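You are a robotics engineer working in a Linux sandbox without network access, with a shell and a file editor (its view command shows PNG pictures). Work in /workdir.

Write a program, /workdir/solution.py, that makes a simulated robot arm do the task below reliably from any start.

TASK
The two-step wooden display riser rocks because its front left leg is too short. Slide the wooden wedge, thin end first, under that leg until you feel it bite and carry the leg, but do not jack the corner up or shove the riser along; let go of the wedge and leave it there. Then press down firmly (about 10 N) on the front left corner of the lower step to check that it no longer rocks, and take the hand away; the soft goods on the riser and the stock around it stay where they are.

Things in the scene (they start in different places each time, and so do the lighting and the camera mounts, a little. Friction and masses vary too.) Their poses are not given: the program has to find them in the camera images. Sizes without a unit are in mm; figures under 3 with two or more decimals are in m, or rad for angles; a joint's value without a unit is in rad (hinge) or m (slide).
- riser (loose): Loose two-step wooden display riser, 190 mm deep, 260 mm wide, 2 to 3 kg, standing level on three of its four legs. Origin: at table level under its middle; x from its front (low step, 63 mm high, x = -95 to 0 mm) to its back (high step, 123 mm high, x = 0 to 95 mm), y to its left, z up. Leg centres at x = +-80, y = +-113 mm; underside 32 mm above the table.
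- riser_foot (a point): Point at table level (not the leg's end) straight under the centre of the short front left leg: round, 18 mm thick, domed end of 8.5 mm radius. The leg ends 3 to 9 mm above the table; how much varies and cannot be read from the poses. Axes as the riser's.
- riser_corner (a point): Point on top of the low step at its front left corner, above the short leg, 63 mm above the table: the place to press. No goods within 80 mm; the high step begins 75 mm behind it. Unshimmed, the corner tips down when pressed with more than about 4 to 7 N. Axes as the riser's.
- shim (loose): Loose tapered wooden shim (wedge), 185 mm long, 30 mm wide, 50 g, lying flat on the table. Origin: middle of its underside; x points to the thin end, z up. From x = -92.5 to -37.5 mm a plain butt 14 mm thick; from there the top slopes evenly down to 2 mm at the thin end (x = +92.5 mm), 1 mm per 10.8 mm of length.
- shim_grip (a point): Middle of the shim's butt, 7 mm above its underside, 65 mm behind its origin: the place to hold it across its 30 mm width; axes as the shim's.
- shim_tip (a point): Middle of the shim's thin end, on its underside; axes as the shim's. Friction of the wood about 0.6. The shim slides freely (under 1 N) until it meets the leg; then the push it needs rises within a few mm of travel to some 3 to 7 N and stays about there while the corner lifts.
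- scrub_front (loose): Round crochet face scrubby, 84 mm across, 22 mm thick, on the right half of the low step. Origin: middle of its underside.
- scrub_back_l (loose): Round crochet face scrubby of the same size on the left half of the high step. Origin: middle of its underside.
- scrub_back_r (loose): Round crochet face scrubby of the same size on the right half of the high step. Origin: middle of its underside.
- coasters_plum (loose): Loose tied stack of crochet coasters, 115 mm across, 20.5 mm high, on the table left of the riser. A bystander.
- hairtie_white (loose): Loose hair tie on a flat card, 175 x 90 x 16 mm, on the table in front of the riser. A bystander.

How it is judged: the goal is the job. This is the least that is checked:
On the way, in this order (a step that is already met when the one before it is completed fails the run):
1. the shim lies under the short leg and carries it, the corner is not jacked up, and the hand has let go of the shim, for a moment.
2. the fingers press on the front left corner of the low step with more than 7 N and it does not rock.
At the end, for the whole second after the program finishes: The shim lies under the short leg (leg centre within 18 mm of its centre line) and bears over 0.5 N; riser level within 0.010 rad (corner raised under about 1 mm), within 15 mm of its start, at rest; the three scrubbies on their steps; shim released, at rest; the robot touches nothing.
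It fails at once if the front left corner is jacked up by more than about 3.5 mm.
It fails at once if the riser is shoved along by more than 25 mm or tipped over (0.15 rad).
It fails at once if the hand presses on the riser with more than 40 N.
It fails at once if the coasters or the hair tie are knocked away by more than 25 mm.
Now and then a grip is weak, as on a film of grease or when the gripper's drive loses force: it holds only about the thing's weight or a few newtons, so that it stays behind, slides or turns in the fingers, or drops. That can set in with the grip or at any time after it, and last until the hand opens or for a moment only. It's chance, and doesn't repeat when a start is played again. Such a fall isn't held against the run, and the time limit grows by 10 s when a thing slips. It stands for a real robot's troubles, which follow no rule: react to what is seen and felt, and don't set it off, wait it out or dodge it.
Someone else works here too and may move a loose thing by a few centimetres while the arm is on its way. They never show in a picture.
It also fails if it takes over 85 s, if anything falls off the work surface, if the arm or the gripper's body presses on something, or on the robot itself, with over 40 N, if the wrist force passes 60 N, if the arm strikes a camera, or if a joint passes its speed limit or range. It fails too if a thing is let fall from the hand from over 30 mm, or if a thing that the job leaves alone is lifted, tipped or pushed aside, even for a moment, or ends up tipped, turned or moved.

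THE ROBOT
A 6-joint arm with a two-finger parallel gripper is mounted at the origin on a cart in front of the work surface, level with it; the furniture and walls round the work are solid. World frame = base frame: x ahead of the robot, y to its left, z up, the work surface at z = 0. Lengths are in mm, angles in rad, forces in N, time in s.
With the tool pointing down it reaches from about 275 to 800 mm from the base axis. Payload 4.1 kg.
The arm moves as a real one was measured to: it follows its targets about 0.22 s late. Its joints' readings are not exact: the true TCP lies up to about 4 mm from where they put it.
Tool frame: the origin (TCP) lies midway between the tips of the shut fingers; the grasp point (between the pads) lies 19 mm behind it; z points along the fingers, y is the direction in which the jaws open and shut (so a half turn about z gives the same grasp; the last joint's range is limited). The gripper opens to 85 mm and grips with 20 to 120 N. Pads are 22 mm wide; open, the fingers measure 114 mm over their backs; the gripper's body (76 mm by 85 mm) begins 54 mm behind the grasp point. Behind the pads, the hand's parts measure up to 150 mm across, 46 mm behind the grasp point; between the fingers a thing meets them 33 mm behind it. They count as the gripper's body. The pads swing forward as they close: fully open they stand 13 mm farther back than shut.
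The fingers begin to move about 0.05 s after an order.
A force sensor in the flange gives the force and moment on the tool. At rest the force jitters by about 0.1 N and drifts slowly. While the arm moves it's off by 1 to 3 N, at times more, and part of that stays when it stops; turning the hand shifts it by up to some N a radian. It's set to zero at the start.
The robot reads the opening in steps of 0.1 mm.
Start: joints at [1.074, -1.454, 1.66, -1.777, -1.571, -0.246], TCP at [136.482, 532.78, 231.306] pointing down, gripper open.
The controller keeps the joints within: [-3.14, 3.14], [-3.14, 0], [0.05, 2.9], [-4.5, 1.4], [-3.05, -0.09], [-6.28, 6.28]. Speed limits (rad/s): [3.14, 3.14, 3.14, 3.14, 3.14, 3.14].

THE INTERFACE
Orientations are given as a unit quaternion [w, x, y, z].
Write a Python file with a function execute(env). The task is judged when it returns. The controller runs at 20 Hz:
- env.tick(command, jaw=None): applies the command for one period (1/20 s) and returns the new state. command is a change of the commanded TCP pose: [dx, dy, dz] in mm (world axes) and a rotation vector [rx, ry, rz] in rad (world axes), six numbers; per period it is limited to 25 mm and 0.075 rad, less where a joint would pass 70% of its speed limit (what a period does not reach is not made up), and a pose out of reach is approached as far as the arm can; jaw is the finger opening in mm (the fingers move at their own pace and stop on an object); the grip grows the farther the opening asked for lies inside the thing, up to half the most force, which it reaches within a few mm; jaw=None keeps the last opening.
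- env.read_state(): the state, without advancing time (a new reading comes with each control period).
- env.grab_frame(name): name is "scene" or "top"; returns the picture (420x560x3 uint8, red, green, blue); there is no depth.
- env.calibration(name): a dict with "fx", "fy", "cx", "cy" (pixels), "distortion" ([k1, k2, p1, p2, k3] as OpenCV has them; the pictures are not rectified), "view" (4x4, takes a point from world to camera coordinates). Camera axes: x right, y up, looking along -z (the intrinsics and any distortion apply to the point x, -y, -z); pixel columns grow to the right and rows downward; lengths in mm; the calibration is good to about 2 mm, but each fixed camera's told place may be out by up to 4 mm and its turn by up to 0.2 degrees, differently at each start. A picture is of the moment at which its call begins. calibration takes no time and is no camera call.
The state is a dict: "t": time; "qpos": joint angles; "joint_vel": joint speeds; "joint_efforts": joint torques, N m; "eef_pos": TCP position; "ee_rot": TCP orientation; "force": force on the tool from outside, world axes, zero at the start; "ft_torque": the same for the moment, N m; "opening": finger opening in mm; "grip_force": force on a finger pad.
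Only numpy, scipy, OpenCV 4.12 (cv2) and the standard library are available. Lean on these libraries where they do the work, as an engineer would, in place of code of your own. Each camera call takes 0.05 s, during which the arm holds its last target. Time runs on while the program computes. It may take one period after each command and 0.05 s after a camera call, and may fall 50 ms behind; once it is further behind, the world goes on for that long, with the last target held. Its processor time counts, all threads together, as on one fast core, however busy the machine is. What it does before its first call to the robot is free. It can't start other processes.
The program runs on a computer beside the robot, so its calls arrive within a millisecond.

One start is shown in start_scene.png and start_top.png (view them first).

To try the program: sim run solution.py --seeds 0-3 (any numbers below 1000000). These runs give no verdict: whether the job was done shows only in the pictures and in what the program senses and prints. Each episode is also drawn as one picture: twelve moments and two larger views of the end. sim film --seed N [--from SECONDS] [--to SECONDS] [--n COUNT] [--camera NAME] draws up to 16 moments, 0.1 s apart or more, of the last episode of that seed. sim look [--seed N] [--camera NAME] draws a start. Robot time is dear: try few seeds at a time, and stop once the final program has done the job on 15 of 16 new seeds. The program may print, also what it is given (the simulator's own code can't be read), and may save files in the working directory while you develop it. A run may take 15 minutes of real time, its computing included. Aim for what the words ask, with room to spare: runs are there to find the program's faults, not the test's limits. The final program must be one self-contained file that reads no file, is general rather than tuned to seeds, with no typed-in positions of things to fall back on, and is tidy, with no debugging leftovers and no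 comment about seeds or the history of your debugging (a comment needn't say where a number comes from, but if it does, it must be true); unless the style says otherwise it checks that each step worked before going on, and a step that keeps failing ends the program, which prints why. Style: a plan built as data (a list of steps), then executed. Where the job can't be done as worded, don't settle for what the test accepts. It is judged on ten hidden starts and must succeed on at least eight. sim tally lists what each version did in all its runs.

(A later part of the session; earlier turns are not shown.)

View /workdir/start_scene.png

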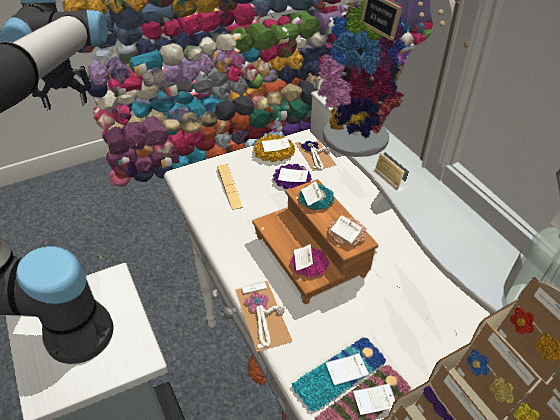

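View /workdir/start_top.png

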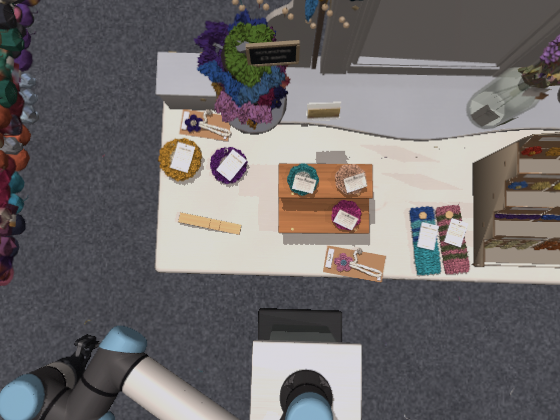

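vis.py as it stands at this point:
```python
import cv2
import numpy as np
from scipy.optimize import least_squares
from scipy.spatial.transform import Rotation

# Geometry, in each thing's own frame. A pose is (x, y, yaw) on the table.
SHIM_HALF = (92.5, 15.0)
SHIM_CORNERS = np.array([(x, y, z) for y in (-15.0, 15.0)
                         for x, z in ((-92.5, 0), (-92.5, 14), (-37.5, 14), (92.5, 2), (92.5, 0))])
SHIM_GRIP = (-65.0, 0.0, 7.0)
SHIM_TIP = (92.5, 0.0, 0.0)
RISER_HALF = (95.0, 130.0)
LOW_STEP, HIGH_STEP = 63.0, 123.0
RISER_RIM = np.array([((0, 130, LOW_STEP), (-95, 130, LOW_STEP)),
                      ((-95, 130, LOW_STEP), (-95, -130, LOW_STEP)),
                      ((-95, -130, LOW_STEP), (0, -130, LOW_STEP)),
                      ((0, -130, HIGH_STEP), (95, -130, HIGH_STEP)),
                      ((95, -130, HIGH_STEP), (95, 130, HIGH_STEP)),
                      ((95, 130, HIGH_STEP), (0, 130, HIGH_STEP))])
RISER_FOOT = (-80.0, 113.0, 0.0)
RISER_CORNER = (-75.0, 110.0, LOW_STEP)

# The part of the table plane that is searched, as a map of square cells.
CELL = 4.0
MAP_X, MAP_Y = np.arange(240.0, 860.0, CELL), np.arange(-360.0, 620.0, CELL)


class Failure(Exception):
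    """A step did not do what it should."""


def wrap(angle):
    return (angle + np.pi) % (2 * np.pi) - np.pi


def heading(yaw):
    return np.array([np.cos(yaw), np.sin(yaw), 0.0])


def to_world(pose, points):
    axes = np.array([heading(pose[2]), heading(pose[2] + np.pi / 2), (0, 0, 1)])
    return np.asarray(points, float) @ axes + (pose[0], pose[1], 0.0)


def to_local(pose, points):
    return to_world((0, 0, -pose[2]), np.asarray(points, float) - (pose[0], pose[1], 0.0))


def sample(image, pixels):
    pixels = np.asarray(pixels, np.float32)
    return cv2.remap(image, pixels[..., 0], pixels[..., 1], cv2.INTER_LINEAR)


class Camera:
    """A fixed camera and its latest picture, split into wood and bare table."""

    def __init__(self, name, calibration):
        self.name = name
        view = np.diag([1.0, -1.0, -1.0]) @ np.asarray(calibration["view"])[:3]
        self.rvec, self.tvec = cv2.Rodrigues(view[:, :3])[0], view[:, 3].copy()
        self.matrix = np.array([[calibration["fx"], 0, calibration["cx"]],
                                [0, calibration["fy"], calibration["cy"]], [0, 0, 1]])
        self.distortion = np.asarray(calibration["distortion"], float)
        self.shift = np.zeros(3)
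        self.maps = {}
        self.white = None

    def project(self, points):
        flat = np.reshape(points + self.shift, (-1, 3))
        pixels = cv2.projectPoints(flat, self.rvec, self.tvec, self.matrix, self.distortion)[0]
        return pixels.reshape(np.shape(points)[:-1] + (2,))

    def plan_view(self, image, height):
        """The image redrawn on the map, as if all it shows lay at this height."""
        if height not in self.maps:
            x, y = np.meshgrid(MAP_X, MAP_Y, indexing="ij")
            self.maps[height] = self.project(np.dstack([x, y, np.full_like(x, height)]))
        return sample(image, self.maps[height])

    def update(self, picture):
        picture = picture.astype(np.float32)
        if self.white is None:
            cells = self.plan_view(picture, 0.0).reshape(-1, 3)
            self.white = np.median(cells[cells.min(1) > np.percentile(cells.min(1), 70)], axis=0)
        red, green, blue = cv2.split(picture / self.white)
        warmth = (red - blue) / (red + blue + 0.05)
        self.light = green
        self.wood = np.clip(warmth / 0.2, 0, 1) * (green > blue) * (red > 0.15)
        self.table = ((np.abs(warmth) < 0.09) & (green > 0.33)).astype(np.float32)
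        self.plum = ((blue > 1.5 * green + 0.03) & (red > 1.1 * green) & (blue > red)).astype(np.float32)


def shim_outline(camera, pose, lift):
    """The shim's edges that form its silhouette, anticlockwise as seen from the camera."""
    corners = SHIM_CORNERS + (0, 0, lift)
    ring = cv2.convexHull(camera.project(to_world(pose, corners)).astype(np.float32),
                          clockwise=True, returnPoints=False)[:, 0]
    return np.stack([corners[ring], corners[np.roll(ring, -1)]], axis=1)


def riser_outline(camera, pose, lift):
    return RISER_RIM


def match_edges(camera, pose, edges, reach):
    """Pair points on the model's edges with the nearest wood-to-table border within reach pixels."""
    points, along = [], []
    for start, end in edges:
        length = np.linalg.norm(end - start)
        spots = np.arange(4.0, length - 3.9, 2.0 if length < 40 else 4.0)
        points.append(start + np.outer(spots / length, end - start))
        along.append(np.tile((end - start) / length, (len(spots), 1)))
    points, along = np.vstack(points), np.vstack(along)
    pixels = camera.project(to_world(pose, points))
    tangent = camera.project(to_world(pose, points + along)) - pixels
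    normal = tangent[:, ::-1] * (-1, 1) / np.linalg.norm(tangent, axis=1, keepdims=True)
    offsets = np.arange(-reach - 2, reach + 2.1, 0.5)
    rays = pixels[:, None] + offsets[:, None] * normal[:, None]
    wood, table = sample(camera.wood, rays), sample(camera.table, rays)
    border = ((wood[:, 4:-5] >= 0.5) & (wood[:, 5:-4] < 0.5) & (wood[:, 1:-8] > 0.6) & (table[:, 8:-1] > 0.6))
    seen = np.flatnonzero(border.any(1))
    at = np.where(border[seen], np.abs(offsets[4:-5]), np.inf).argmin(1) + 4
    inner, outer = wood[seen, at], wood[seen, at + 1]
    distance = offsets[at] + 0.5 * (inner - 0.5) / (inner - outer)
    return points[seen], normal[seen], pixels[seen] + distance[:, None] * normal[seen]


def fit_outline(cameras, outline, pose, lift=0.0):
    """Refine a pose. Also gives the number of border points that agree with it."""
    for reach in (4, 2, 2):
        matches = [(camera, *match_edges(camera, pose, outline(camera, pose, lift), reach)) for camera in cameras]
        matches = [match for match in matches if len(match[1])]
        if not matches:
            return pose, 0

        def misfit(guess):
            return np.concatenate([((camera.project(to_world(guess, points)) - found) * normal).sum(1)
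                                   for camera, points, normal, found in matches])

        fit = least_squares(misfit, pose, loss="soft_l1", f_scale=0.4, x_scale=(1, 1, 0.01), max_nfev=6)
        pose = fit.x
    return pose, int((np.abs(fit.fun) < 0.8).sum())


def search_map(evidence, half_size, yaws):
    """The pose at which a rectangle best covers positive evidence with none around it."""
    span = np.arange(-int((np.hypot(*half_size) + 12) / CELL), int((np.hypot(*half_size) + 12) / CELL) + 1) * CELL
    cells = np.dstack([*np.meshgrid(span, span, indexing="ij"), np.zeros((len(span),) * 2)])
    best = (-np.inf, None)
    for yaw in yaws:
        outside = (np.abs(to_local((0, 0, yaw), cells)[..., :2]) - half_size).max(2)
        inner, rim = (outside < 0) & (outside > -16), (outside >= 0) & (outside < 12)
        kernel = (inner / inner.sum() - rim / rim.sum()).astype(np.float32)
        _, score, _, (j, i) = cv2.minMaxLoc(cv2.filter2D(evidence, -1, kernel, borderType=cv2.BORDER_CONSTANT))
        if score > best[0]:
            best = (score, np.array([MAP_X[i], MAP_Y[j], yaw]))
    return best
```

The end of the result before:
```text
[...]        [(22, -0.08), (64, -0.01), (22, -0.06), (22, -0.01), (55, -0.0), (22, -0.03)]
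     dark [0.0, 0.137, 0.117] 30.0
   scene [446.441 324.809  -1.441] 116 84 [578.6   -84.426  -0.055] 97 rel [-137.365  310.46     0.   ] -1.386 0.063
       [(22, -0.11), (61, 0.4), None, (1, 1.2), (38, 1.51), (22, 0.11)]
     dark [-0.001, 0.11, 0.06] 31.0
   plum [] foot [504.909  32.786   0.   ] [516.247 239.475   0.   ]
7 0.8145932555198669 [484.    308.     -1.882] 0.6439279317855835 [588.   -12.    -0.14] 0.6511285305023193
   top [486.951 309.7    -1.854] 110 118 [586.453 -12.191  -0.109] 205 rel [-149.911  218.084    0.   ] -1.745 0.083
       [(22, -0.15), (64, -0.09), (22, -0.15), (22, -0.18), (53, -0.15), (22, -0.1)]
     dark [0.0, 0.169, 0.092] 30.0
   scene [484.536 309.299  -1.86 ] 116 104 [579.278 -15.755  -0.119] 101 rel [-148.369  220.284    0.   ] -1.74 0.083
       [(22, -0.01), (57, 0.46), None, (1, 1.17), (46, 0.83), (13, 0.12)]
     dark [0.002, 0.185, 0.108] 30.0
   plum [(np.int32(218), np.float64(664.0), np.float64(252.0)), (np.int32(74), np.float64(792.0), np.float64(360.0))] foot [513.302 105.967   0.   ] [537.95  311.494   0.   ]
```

```bash
cd /workdir; python3 - <<'E'
s=open('vis.py').read()
s=s.replace('''def riser_outline(camera, pose, lift):
    return RISER_RIM
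''','''def riser_outline(camera, pose, lift):
    """The edges of the two treads that show no side face to the camera."""
    start, end = RISER_RIM[:, 0], RISER_RIM[:, 1]
    outward = np.cross(end - start, (0, 0, 1))
    sight = to_local(pose, camera.position) - start
    facing = (outward * sight).sum(1) / np.linalg.norm(outward, axis=1) / sight[:, 2]
    return RISER_RIM[facing < 0.1]
''').replace("        self.shift = np.zeros(3)\n","        self.position = -view[:, :3].T @ view[:, 3]\n        self.shift = np.zeros(3)\n")
open('vis.py','w').write(s)
E
python3 v3.py | grep -E "top|scene"
cat vis.py > e1.py; cat >> e1.py <<'E'
import pickle
def execute(env):
    LOG=[];IM={}
    s=env.read_state(); 
    S=dict(p=np.array(s['eef_pos']),R=Rotation.from_quat(np.roll(s['ee_rot'],-1)),tag='',s=s)
    def tick(p,R=None,jaw=None):
        R=S['R'] if R is None else R
        S['s']=env.tick(np.r_[p-S['p'],(R*S['R'].inv()).as_rotvec()],jaw); S['p']=np.array(p,float);S['R']=R
        LOG.append(dict(S['s'],cmd=S['p'],tag=S['tag'])); return S['s']
    def wait(n,jaw=None):
        return np.mean([tick(S['p'],None,jaw)['force'] for _ in range(n)][-4:],0)
    def move(p,yaw=None,v=200,jaw=None):
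        p0=S['p'];R0=S['R']; R=R0 if yaw is None else Rotation.from_euler('xz',[np.pi,yaw+np.pi])
        rv=(R*R0.inv()).as_rotvec(); n=int(max(np.linalg.norm(p-p0)/v,np.linalg.norm(rv)/.8,.2)*20*1.5)+1
        for k in range(1,n+1):
            u=k/n;u=u*u*(3-2*u); tick(p0+(p-p0)*u,Rotation.from_rotvec(rv*u)*R0,jaw)
    def look(tag):
        for c in C:
            IM[tag,c.name]=env.grab_frame(c.name); c.update(IM[tag,c.name])
    def guard(d,v,thr,mx):
        f0=wait(10); d=np.array(d,float)
        for k in range(int(mx/v*20)):
            s=tick(S['p']+d*v/20)
            if -(s['force']-f0)@d>thr: break
        return s
    C=[Camera(n,env.calibration(n)) for n in('top','scene')]
    look('start')
    _,ps=search_map(sum(c.plan_view(c.wood,8.) for c in C)/2,SHIM_HALF,np.arange(-np.pi,0,.07))
    _,pr=search_map(C[0].plan_view(C[0].wood,93.),RISER_HALF,np.arange(-.7,.71,.07))
    a=[fit_outline([c],shim_outline,ps)[0] for c in C]
    C[0].shift[:2]=(a[0]-a[1])[:2]*.35;C[1].shift[:2]=(a[1]-a[0])[:2]*.65
    ps,n=fit_outline(C,shim_outline,ps);pr,m=fit_outline(C,riser_outline,pr);print(ps,n,pr,m)
    g=to_world(ps,SHIM_GRIP); Z=np.array([0,0,1.])
    S['tag']='go';move(np.r_[g[:2],100],ps[2],300,jaw=52);move(np.r_[g[:2],30]);wait(8);look('hover');print(fit_outline(C,shim_outline,ps),fit_outline(C,riser_outline,pr))
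    S['tag']='touch';move(np.r_[g[:2],6]);s=guard(-Z,5,6,18);wait(10);z0=s['eef_pos'][2];print('z0',z0)
    move(np.r_[g[:2],z0+4.5]);wait(8)
    S['tag']='close';wait(20,jaw=20);look('grip');ps,n=fit_outline(C,shim_outline,ps);print(ps,n,S['s']['opening'],S['s']['grip_force'])
    zg=S['p'][2]; held=to_local(ps,S['p']); hy=ps[2]
    S['tag']='carry';move(S['p']+Z*8)
    yaw=pr[2]-np.pi/2+.15; d=heading(yaw); foot=to_world(pr,RISER_FOOT)
    tgt=np.r_[(foot-d*(92.5+30))[:2],yaw]
    move(to_world(tgt,held)+Z*8,yaw);wait(8);look('pre');print(tgt,fit_outline(C,shim_outline,tgt,8),fit_outline(C,riser_outline,pr))
    S['tag']='lower';move(np.r_[S['p'][:2],zg+2]);s=guard(-Z,2,5,5);wait(10);print(zg,s['eef_pos'][2])
    move(np.r_[S['p'][:2],zg]);wait(10)
    S['tag']='slide';guard(d,8,3.5,115);wait(15)
    S['tag']='more'
    for k in range(4):
        move(S['p']+d*1.5);wait(10)
    look('in');print(fit_outline(C,shim_outline,np.r_[tgt[:2]+(S['p']-to_world(tgt,held))[:2],yaw]),fit_outline(C,riser_outline,pr),'depth',(S['p']-to_world(tgt,held))@d-30)
    S['tag']='open';wait(15,jaw=50);move(S['p']+Z*100);
    S['tag']='press';c=to_world(pr,RISER_CORNER);move(c+Z*40,pr[2],jaw=0);look('out');move(c+Z*(z0+8));guard(-Z,3,9,20);wait(15);move(c+Z*60);wait(5)
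    pickle.dump((LOG,IM,d,{c.name:env.calibration(c.name) for c in C}),open('/workdir/d/e%d.pkl'%int(pr[0]),'wb'))
E
time sim run e1.py --seeds 0-1; ls d pics
```

```text
   top [471.302 292.072  -2.044] 116 116 [587.429 -93.919  -0.196] 204 rel [-214.465  266.978    0.   ] -1.848 0.066
   scene [469.197 297.367  -2.045] 116 104 [584.478 -93.764  -0.198] 88 rel [-215.084  271.929    0.   ] -1.848 0.053
   top [455.869 290.944  -1.322] 116 116 [576.669  -1.19    0.178] 210 rel [-60.517 216.665   0.   ] -1.5 0.067
   scene [460.466 287.374  -1.32 ] 116 69 [581.005  -7.997   0.179] 71 rel [-59.266 219.881   0.   ] -1.499 0.071
   top [481.558 297.995  -1.727] 116 116 [571.496 -90.023  -0.165] 208 rel [-151.51   275.535    0.   ] -1.562 0.074
   scene [476.8   301.928  -1.729] 116 104 [565.472 -88.293  -0.164] 85 rel [-150.499  278.078    0.   ] -1.565 0.08
   top [475.108 309.633  -2.067] 116 116 [ 560.781 -101.974    0.035] 209 rel [-118.01   334.617    0.   ] -2.102 0.071
   scene [474.441 309.926  -2.067] 116 104 [ 558.798 -102.955    0.038] 85 rel [-115.842  336.141    0.   ] -2.105 0.086
   top [491.557 285.19   -1.372] 116 116 [593.387 -61.425  -0.171] 207 rel [-125.843  238.007    0.   ] -1.201 0.076
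   scene [490.687 286.045  -1.363] 116 73 [594.478 -64.224  -0.164] 74 rel [-126.053  242.407    0.   ] -1.199 0.074
   top [464.579 312.058  -1.52 ] 116 116 [591.21  -23.759  -0.088] 208 rel [-142.814  231.809    0.   ] -1.432 0.061
   scene [464.718 311.818  -1.515] 115 87 [591.967 -27.072  -0.084] 79 rel [-142.388  235.407    0.   ] -1.431 0.062
   top [445.176 320.329  -1.442] 114 116 [581.976 -86.393  -0.048] 207 rel [-139.961  308.593    0.   ] -1.393 0.142
   scene [446.441 324.809  -1.441] 116 84 [582.865 -84.532  -0.047] 83 rel [-139.294  311.387    0.   ] -1.393 0.073
   top [486.951 309.7    -1.854] 110 118 [586.453 -12.191  -0.109] 205 rel [-149.911  218.084    0.   ] -1.745 0.085
   scene [484.536 309.299  -1.86 ] 116 104 [581.551 -15.928  -0.11 ] 83 rel [-148.678  221.519    0.   ] -1.749 0.071
seed 0: ran (42.67 s, 0.62 s of it while the program computed)
  peaks (forces smoothed over 0.04 s; joint_speed as a share of its limit): {'wrist_N': 22.21, 'joint_speed': 0.28}
  printed:
    [470.57170677 293.92611606  -2.04489783] 232 [ 5.86636398e+02 -9.25167305e+01 -1.95753591e-01] 254
    (array([470.25081463, 293.565749  ,  -2.04542318]), 129) (array([ 5.86647519e+02, -9.25303636e+01, -1.95790335e-01]), 254)
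    z0 -3.7051877536510327
    [469.07446722 294.22688962  -2.03718047] 124 29.267 26.037528812885284
    [535.74630228 156.25738962  -1.61654992] (array([536.64279634, 159.21234596,  -1.62656634]), 132) (array([ 5.86641806e+02, -9.25250582e+01, -1.95597164e-01]), 245)
    0.7948122463489673 -0.6103727761710455
    (array([533.30257672,  58.68248732,  -1.62026444]), 71) (array([ 5.86757203e+02, -9.27499561e+01, -1.94677643e-01]), 247) depth 75.59999999999987
seed 1: ran (29.12 s, 0.72 s of it while the program computed)
  peaks (forces smoothed over 0.04 s; joint_speed as a share of its limit): {'wrist_N': 24.7, 'joint_speed': 0.31}
  printed:
    [457.47901256 289.7018641   -1.32115651] 232 [ 5.78321044e+02 -2.98594907e+00  1.78940523e-01] 270
    (array([457.45489142, 289.85077695,  -1.3209413 ]), 196) (array([ 5.78323347e+02, -2.98298369e+00,  1.78828776e-01]), 269)
    z0 -3.685336617711553
    [456.71008935 289.56057017  -1.30339753] 173 28.363 60.8465293850486
    [439.91340923 209.90296858  -1.2418558 ] (array([441.09960857, 210.81271287,  -1.22491891]), 157) (array([ 5.78318806e+02, -2.98177693e+00,  1.78859571e-01]), 269)
    0.8146633822884475 1.2293239044155782
    (array([443.80238559, 203.988229  ,  -1.2231496 ]), 149) (array([ 5.78324209e+02, -2.98769584e+00,  1.78936242e-01]), 269) depth -22.399999999999846
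seed 0 drawn, picture: /workdir/pics/film_10_0.png
seed 1 drawn, picture: /workdir/pics/film_10_1.png
2 run
d:
e578.pkl
e586.pkl
s0.pkl
s1.pkl
s2.pkl
s3.pkl
s4.pkl
s5.pkl
s6.pkl
s7.pkl

pics:
film_10_0.png
film_10_1.png

real	2m44.916s
user	0m0.052s
sys	0m0.002s
```

```bash
cd /workdir; cat > pl.py <<'E'
import numpy as np,cv2
def plot(series,t,tags,W=1800,H=260):
    out=[]
    for name,ys in series:
        im=np.full((H,W,3),255,np.uint8); ys=np.atleast_2d(ys); lo,hi=np.nanmin(ys),np.nanmax(ys); hi+=1e-6
        X=50+(t-t[0])/(t[-1]-t[0])*(W-60); Y=lambda v:H-15-(v-lo)/(hi-lo)*(H-30)
        st=10**np.floor(np.log10((hi-lo)/2)); st*= 2 if (hi-lo)/st>12 else 1
        for v in np.arange(np.ceil(lo/st)*st,hi,st):
            cv2.line(im,(50,int(Y(v))),(W,int(Y(v))),(225,)*3);cv2.putText(im,'%.3g'%v,(0,int(Y(v))+4),0,.4,(0,0,0))
        for s in np.arange(np.ceil(t[0]),t[-1]):
            x=int(np.interp(s,t,X));cv2.line(im,(x,0),(x,H),(235,)*3);cv2.putText(im,'%d'%s,(x,H-2),0,.35,(0,0,0))
        for i in range(len(t)):
            if i==0 or tags[i]!=tags[i-1]: cv2.line(im,(int(X[i]),0),(int(X[i]),H),(120,)*3);cv2.putText(im,tags[i],(int(X[i]),25),0,.4,(0,0,0))
        for y,c in zip(ys,[(0,0,255),(0,160,0),(255,0,0),(0,0,0),(200,0,200),(0,180,180)]):
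            cv2.polylines(im,[np.c_[X,Y(y)].astype(np.int32)],False,c,1,cv2.LINE_AA)
        cv2.putText(im,name,(60,12),0,.5,(0,0,0));out.append(im)
    return np.vstack(out)
E
cat > p1.py <<'E'
import pickle,sys;from pl import *
o=[]
for f in ('586','578'):
    L,IM,d,_=pickle.load(open(f'd/e{f}.pkl','rb'))
    g=lambda k:np.array([l[k] for l in L]); t=g('t');F=g('force');n=np.array([-d[1],d[0],0]);T=g('ft_torque')
    o.append(plot([('F along,side,z',np.clip([F@d,F@n,F[:,2]],-12,25)),('T',[T@d,T@n,T[:,2]]),('z',np.clip([g('eef_pos')[:,2],g('cmd')[:,2]],-8,5)),('grip',[g('grip_force'),g('opening')])],t,g('tag'),H=240))
cv2.imwrite('T.png',np.vstack(o))
E
python3 p1.py
```

View /workdir/T.png

View /workdir/pics/film_10_0.png

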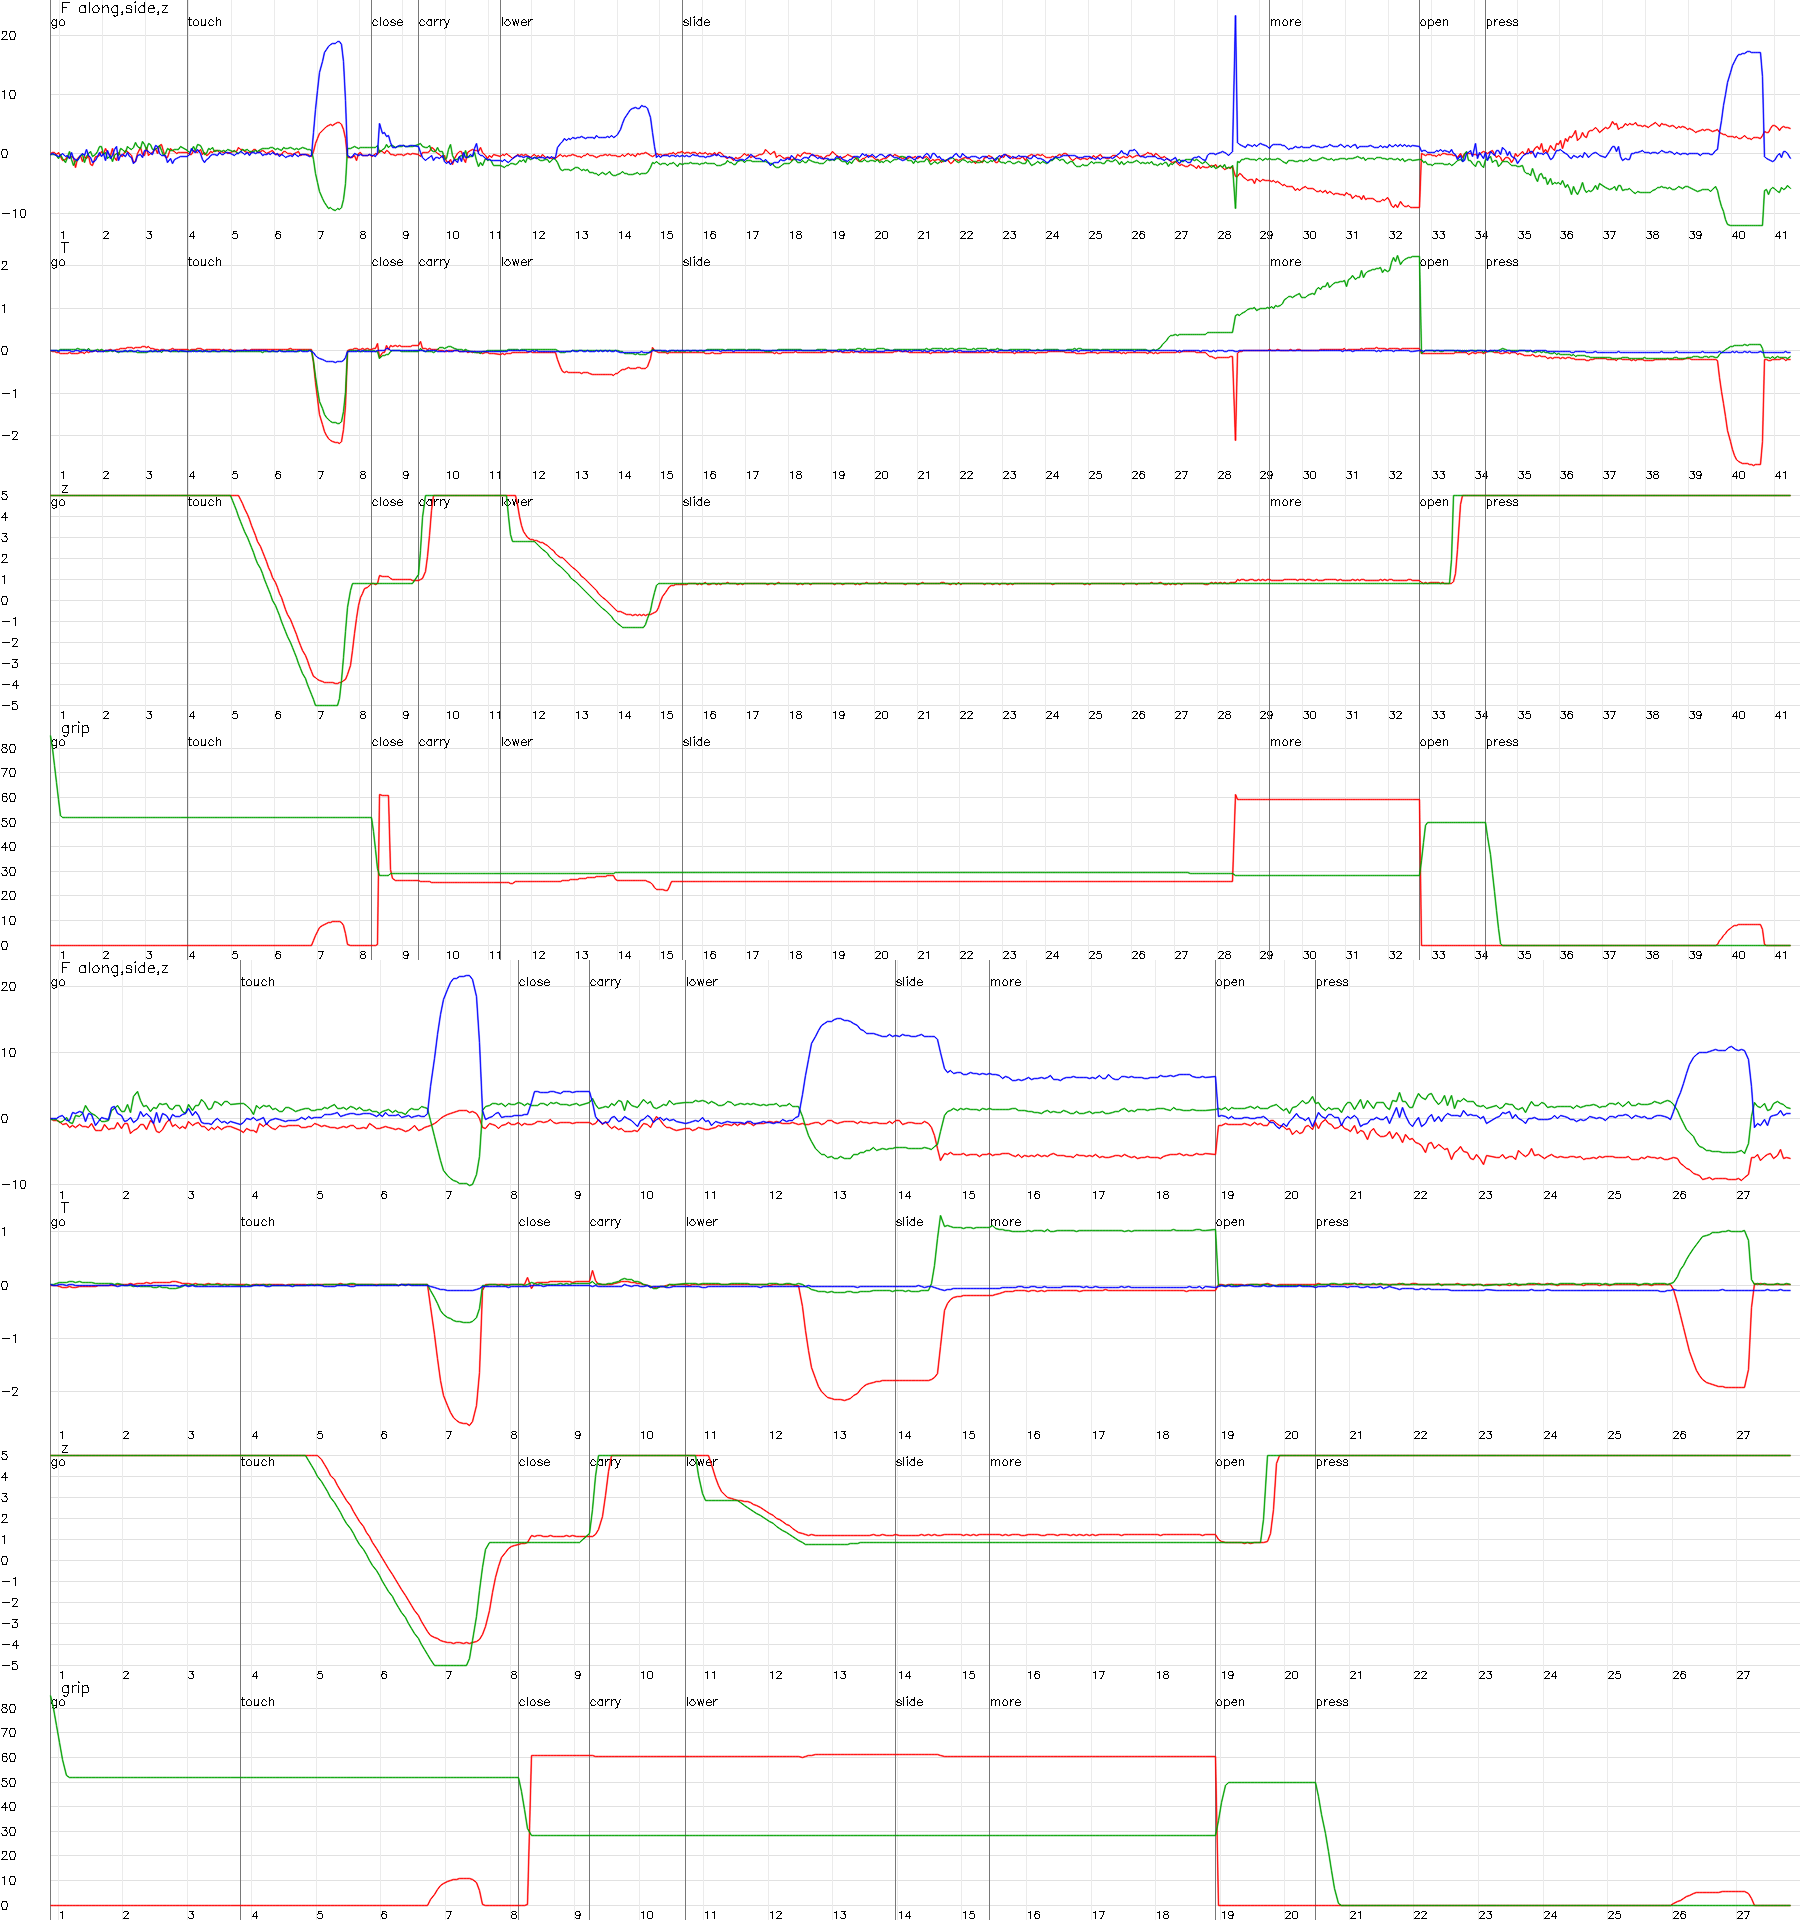

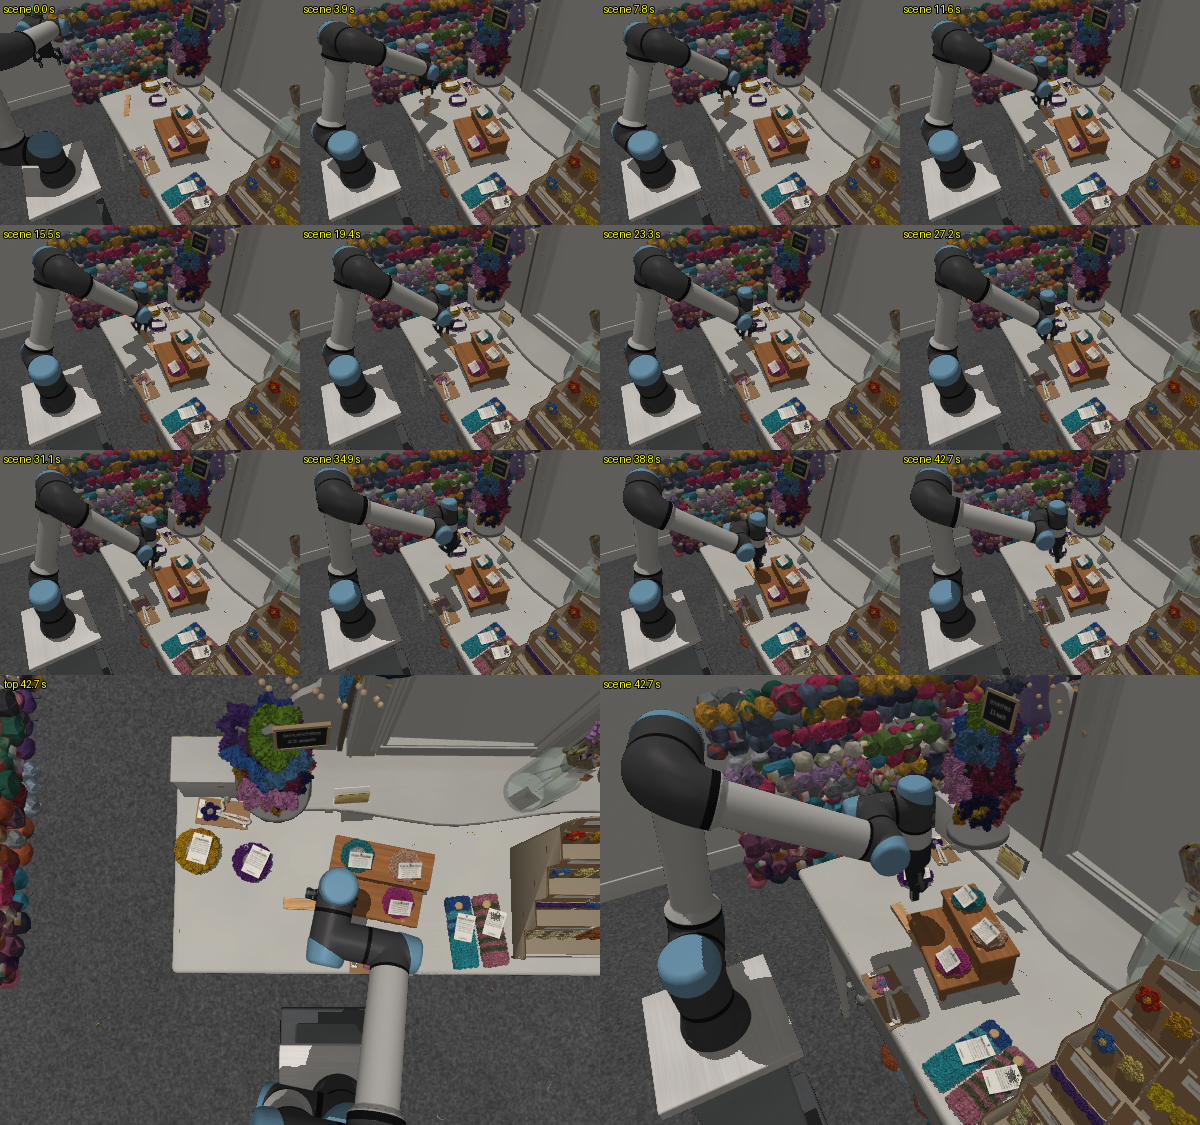

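```bash
cd /workdir; cat > p2.py <<'E'
import pickle,sys;from pl import *
o=[]
for f in ('586','578'):
    L,IM,d,_=pickle.load(open(f'd/e{f}.pkl','rb'))
    for n,sl in(('top',np.s_[150:290,160:340]),('scene',np.s_[130:270,170:350])):
        o.append(np.hstack([cv2.resize(IM[k,n][sl][...,::-1],None,fx=2.2,fy=2.2) for k in('hover','grip','pre','in','out')]))
cv2.imwrite('T.png',np.vstack(o))
np.set_printoptions(precision=2,suppress=True,linewidth=200)
L,IM,d,_=pickle.load(open(f'd/e586.pkl','rb'));n=np.array([-d[1],d[0],0])
for l in L:
    if 26.4<l['t']<32.8 and round(l['t']*20)%3==0: print('%.2f'%l['t'],np.array([l['eef_pos']@d,l['cmd']@d,l['force']@d,l['force'][2],l['ft_torque']@n,l['eef_pos'][2],l['grip_force']]))
for f in('586','578'):
  L,IM,d,_=pickle.load(open(f'd/e{f}.pkl','rb'))
  for l in [l for l in L if l['tag']=='press'][-55:-20]: print(np.array([l['t'],l['cmd'][2],l['eef_pos'][2],l['force'][2]]))
E
python3 p2.py
```

View /workdir/T.png

```text
26.42 [-164.16 -162.4     0.1    -0.49    0.02    0.77   25.76]
26.57 [-162.94 -161.2     0.04   -0.44    0.01    0.77   25.76]
26.72 [-161.78 -160.     -0.59   -0.87    0.14    0.77   25.75]
26.87 [-160.66 -158.8    -0.98   -1.01    0.31    0.78   25.74]
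27.02 [-159.48 -157.6    -1.31   -0.65    0.38    0.75   25.74]
27.17 [-158.27 -156.4    -1.73   -1.1     0.39    0.75   25.74]
27.32 [-157.07 -155.2    -2.1    -1.52    0.38    0.77   25.74]
27.47 [-155.88 -154.     -2.12   -0.62    0.38    0.78   25.74]
27.62 [-154.67 -152.8    -2.44   -0.68    0.38    0.77   25.74]
27.77 [-153.48 -151.6    -2.27   -0.29    0.42    0.75   25.75]
27.92 [-152.31 -150.4    -2.09    0.13    0.44    0.81   25.74]
28.07 [-151.13 -149.2    -2.      0.21    0.42    0.81   25.74]
28.22 [-149.91 -148.     -2.41   -0.01    0.42    0.8    25.74]
28.37 [-148.72 -146.8    -2.17    0.42    0.43    0.82   25.74]
28.52 [-147.67 -146.4    -3.24    1.59    0.83    0.94   59.36]
28.67 [-147.06 -146.4    -4.22    1.15    0.93    0.94   59.35]
28.82 [-146.89 -146.4    -4.39    1.2     0.99    0.97   59.34]
28.97 [-146.85 -146.4    -4.55    1.5     0.98    0.95   59.35]
29.12 [-146.83 -146.4    -4.58    1.37    1.      0.95   59.34]
29.27 [-146.83 -146.1    -4.72    1.49    1.04    0.95   59.34]
29.42 [-146.58 -145.2    -4.58    1.64    1.03    0.94   59.34]
29.57 [-146.02 -144.9    -5.13    1.37    1.21    0.96   59.35]
29.72 [-145.61 -144.9    -5.5     0.94    1.29    0.96   59.36]
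29.87 [-145.49 -144.9    -5.85    1.14    1.32    0.94   59.36]
30.02 [-145.42 -144.9    -5.68    1.07    1.25    0.98   59.36]
30.17 [-145.39 -144.31   -5.85    1.03    1.33    0.96   59.35]
30.32 [-145.06 -143.48   -6.31    1.29    1.45    0.96   59.36]
30.47 [-144.46 -143.4    -6.58    1.08    1.52    0.93   59.36]
30.62 [-144.19 -143.4    -6.43    1.55    1.49    0.97   59.36]
30.77 [-144.1  -143.4    -6.63    1.31    1.6     0.96   59.35]
30.92 [-144.09 -143.32   -6.88    1.33    1.64    0.95   59.35]
31.07 [-143.94 -142.49   -6.94    1.41    1.67    0.93   59.35]
31.22 [-143.48 -141.9    -6.95    1.5     1.67    0.93   59.35]
31.37 [-142.95 -141.9    -7.65    1.21    1.88    0.96   59.34]
31.52 [-142.75 -141.9    -7.53    1.18    1.86    0.95   59.34]
31.67 [-142.73 -141.9    -7.76    1.07    1.92    0.92   59.34]
31.82 [-142.7  -141.6    -8.01    1.32    1.95    0.96   59.33]
31.97 [-142.43 -140.7    -7.43    1.13    1.86    0.94   59.34]
32.12 [-141.88 -140.4    -9.      1.24    2.19    0.95   59.33]
32.27 [-141.47 -140.4    -8.12    1.54    2.03    0.95   59.34]
32.42 [-141.35 -140.4    -8.9     1.32    2.17    0.94   59.33]
32.57 [-141.3  -140.4    -9.12    1.46    2.21    0.93   59.33]
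32.72 [-141.34 -140.4    -9.02    1.15    2.23    0.92   59.32]
[38.67 64.89 65.55 -0.12]
[38.72 64.74 65.4   0.27]
[38.77 64.59 65.23  0.05]
[38.82 64.44 65.09 -0.19]
[38.87 64.29 64.96  0.03]
[38.92 64.14 64.79  0.05]
[38.97 63.99 64.62 -0.13]
[39.02 63.84 64.52  0.08]
[39.07 63.69 64.33  0.14]
[39.12 63.54 64.18  0.01]
[39.17 63.39 64.08 -0.01]
[39.22 63.24 63.92 -0.01]
[39.27 63.09 63.75 -0.2 ]
[39.32 62.94 63.59  0.05]
[39.37 62.79 63.46  0.01]
[39.42 62.64 63.28  0.08]
[39.47 62.49 63.15  0.11]
[39.52 62.34 62.98 -0.05]
[39.57 62.19 62.84 -0.15]
[39.62 62.04 62.71  0.64]
[39.67 61.89 62.55  0.75]
[39.72 61.74 62.45  3.62]
[39.77 61.59 62.41  5.68]
[39.82 61.44 62.34  8.08]
[39.87 61.29 62.27  9.95]
[39.92 61.29 62.22 12.08]
[39.97 61.29 62.18 13.74]
[40.02 61.29 62.14 14.97]
[40.07 61.29 62.15 15.49]
[40.12 61.29 62.1  16.23]
[40.17 61.29 62.1  16.68]
[40.22 61.29 62.08 16.75]
[40.27 61.29 62.11 16.94]
[40.32 61.29 62.09 16.96]
[40.37 61.29 62.08 17.21]
[25.12 64.16 64.83  0.1 ]
[25.18 64.01 64.64  0.49]
[25.23 63.86 64.51  0.39]
[25.27 63.71 64.38  0.63]
[25.32 63.56 64.2   0.45]
[25.38 63.41 64.07  0.03]
[25.43 63.26 63.89  0.5 ]
[25.48 63.11 63.74  0.34]
[25.52 62.96 63.6   0.15]
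[25.57 62.81 63.47  0.28]
[25.62 62.66 63.3   0.06]
[25.68 62.51 63.16 -0.02]
[25.73 62.36 62.99  0.25]
[25.77 62.21 62.87  0.39]
[25.82 62.06 62.72  0.37]
[25.88 61.91 62.56  0.29]
[25.93 61.76 62.44  0.2 ]
[25.98 61.61 62.25 -0.19]
[26.02 61.46 62.12  0.98]
[26.07 61.31 61.98  2.81]
[26.12 61.16 61.88  4.01]
[26.18 61.01 61.79  5.36]
[26.23 60.86 61.67  6.8 ]
[26.27 60.71 61.59  8.17]
[26.32 60.56 61.47  9.26]
[26.38 60.56 61.33  9.66]
[26.43 60.56 61.2   9.99]
[26.48 60.56 61.07 10.09]
[26.52 60.56 61.   10.1 ]
[26.57 60.56 60.93 10.2 ]
[26.62 60.56 60.87 10.33]
[26.68 60.56 60.9  10.56]
[26.73 60.56 60.83 10.35]
[26.77 60.56 60.83 10.41]
[26.82 60.56 60.82 10.35]
```

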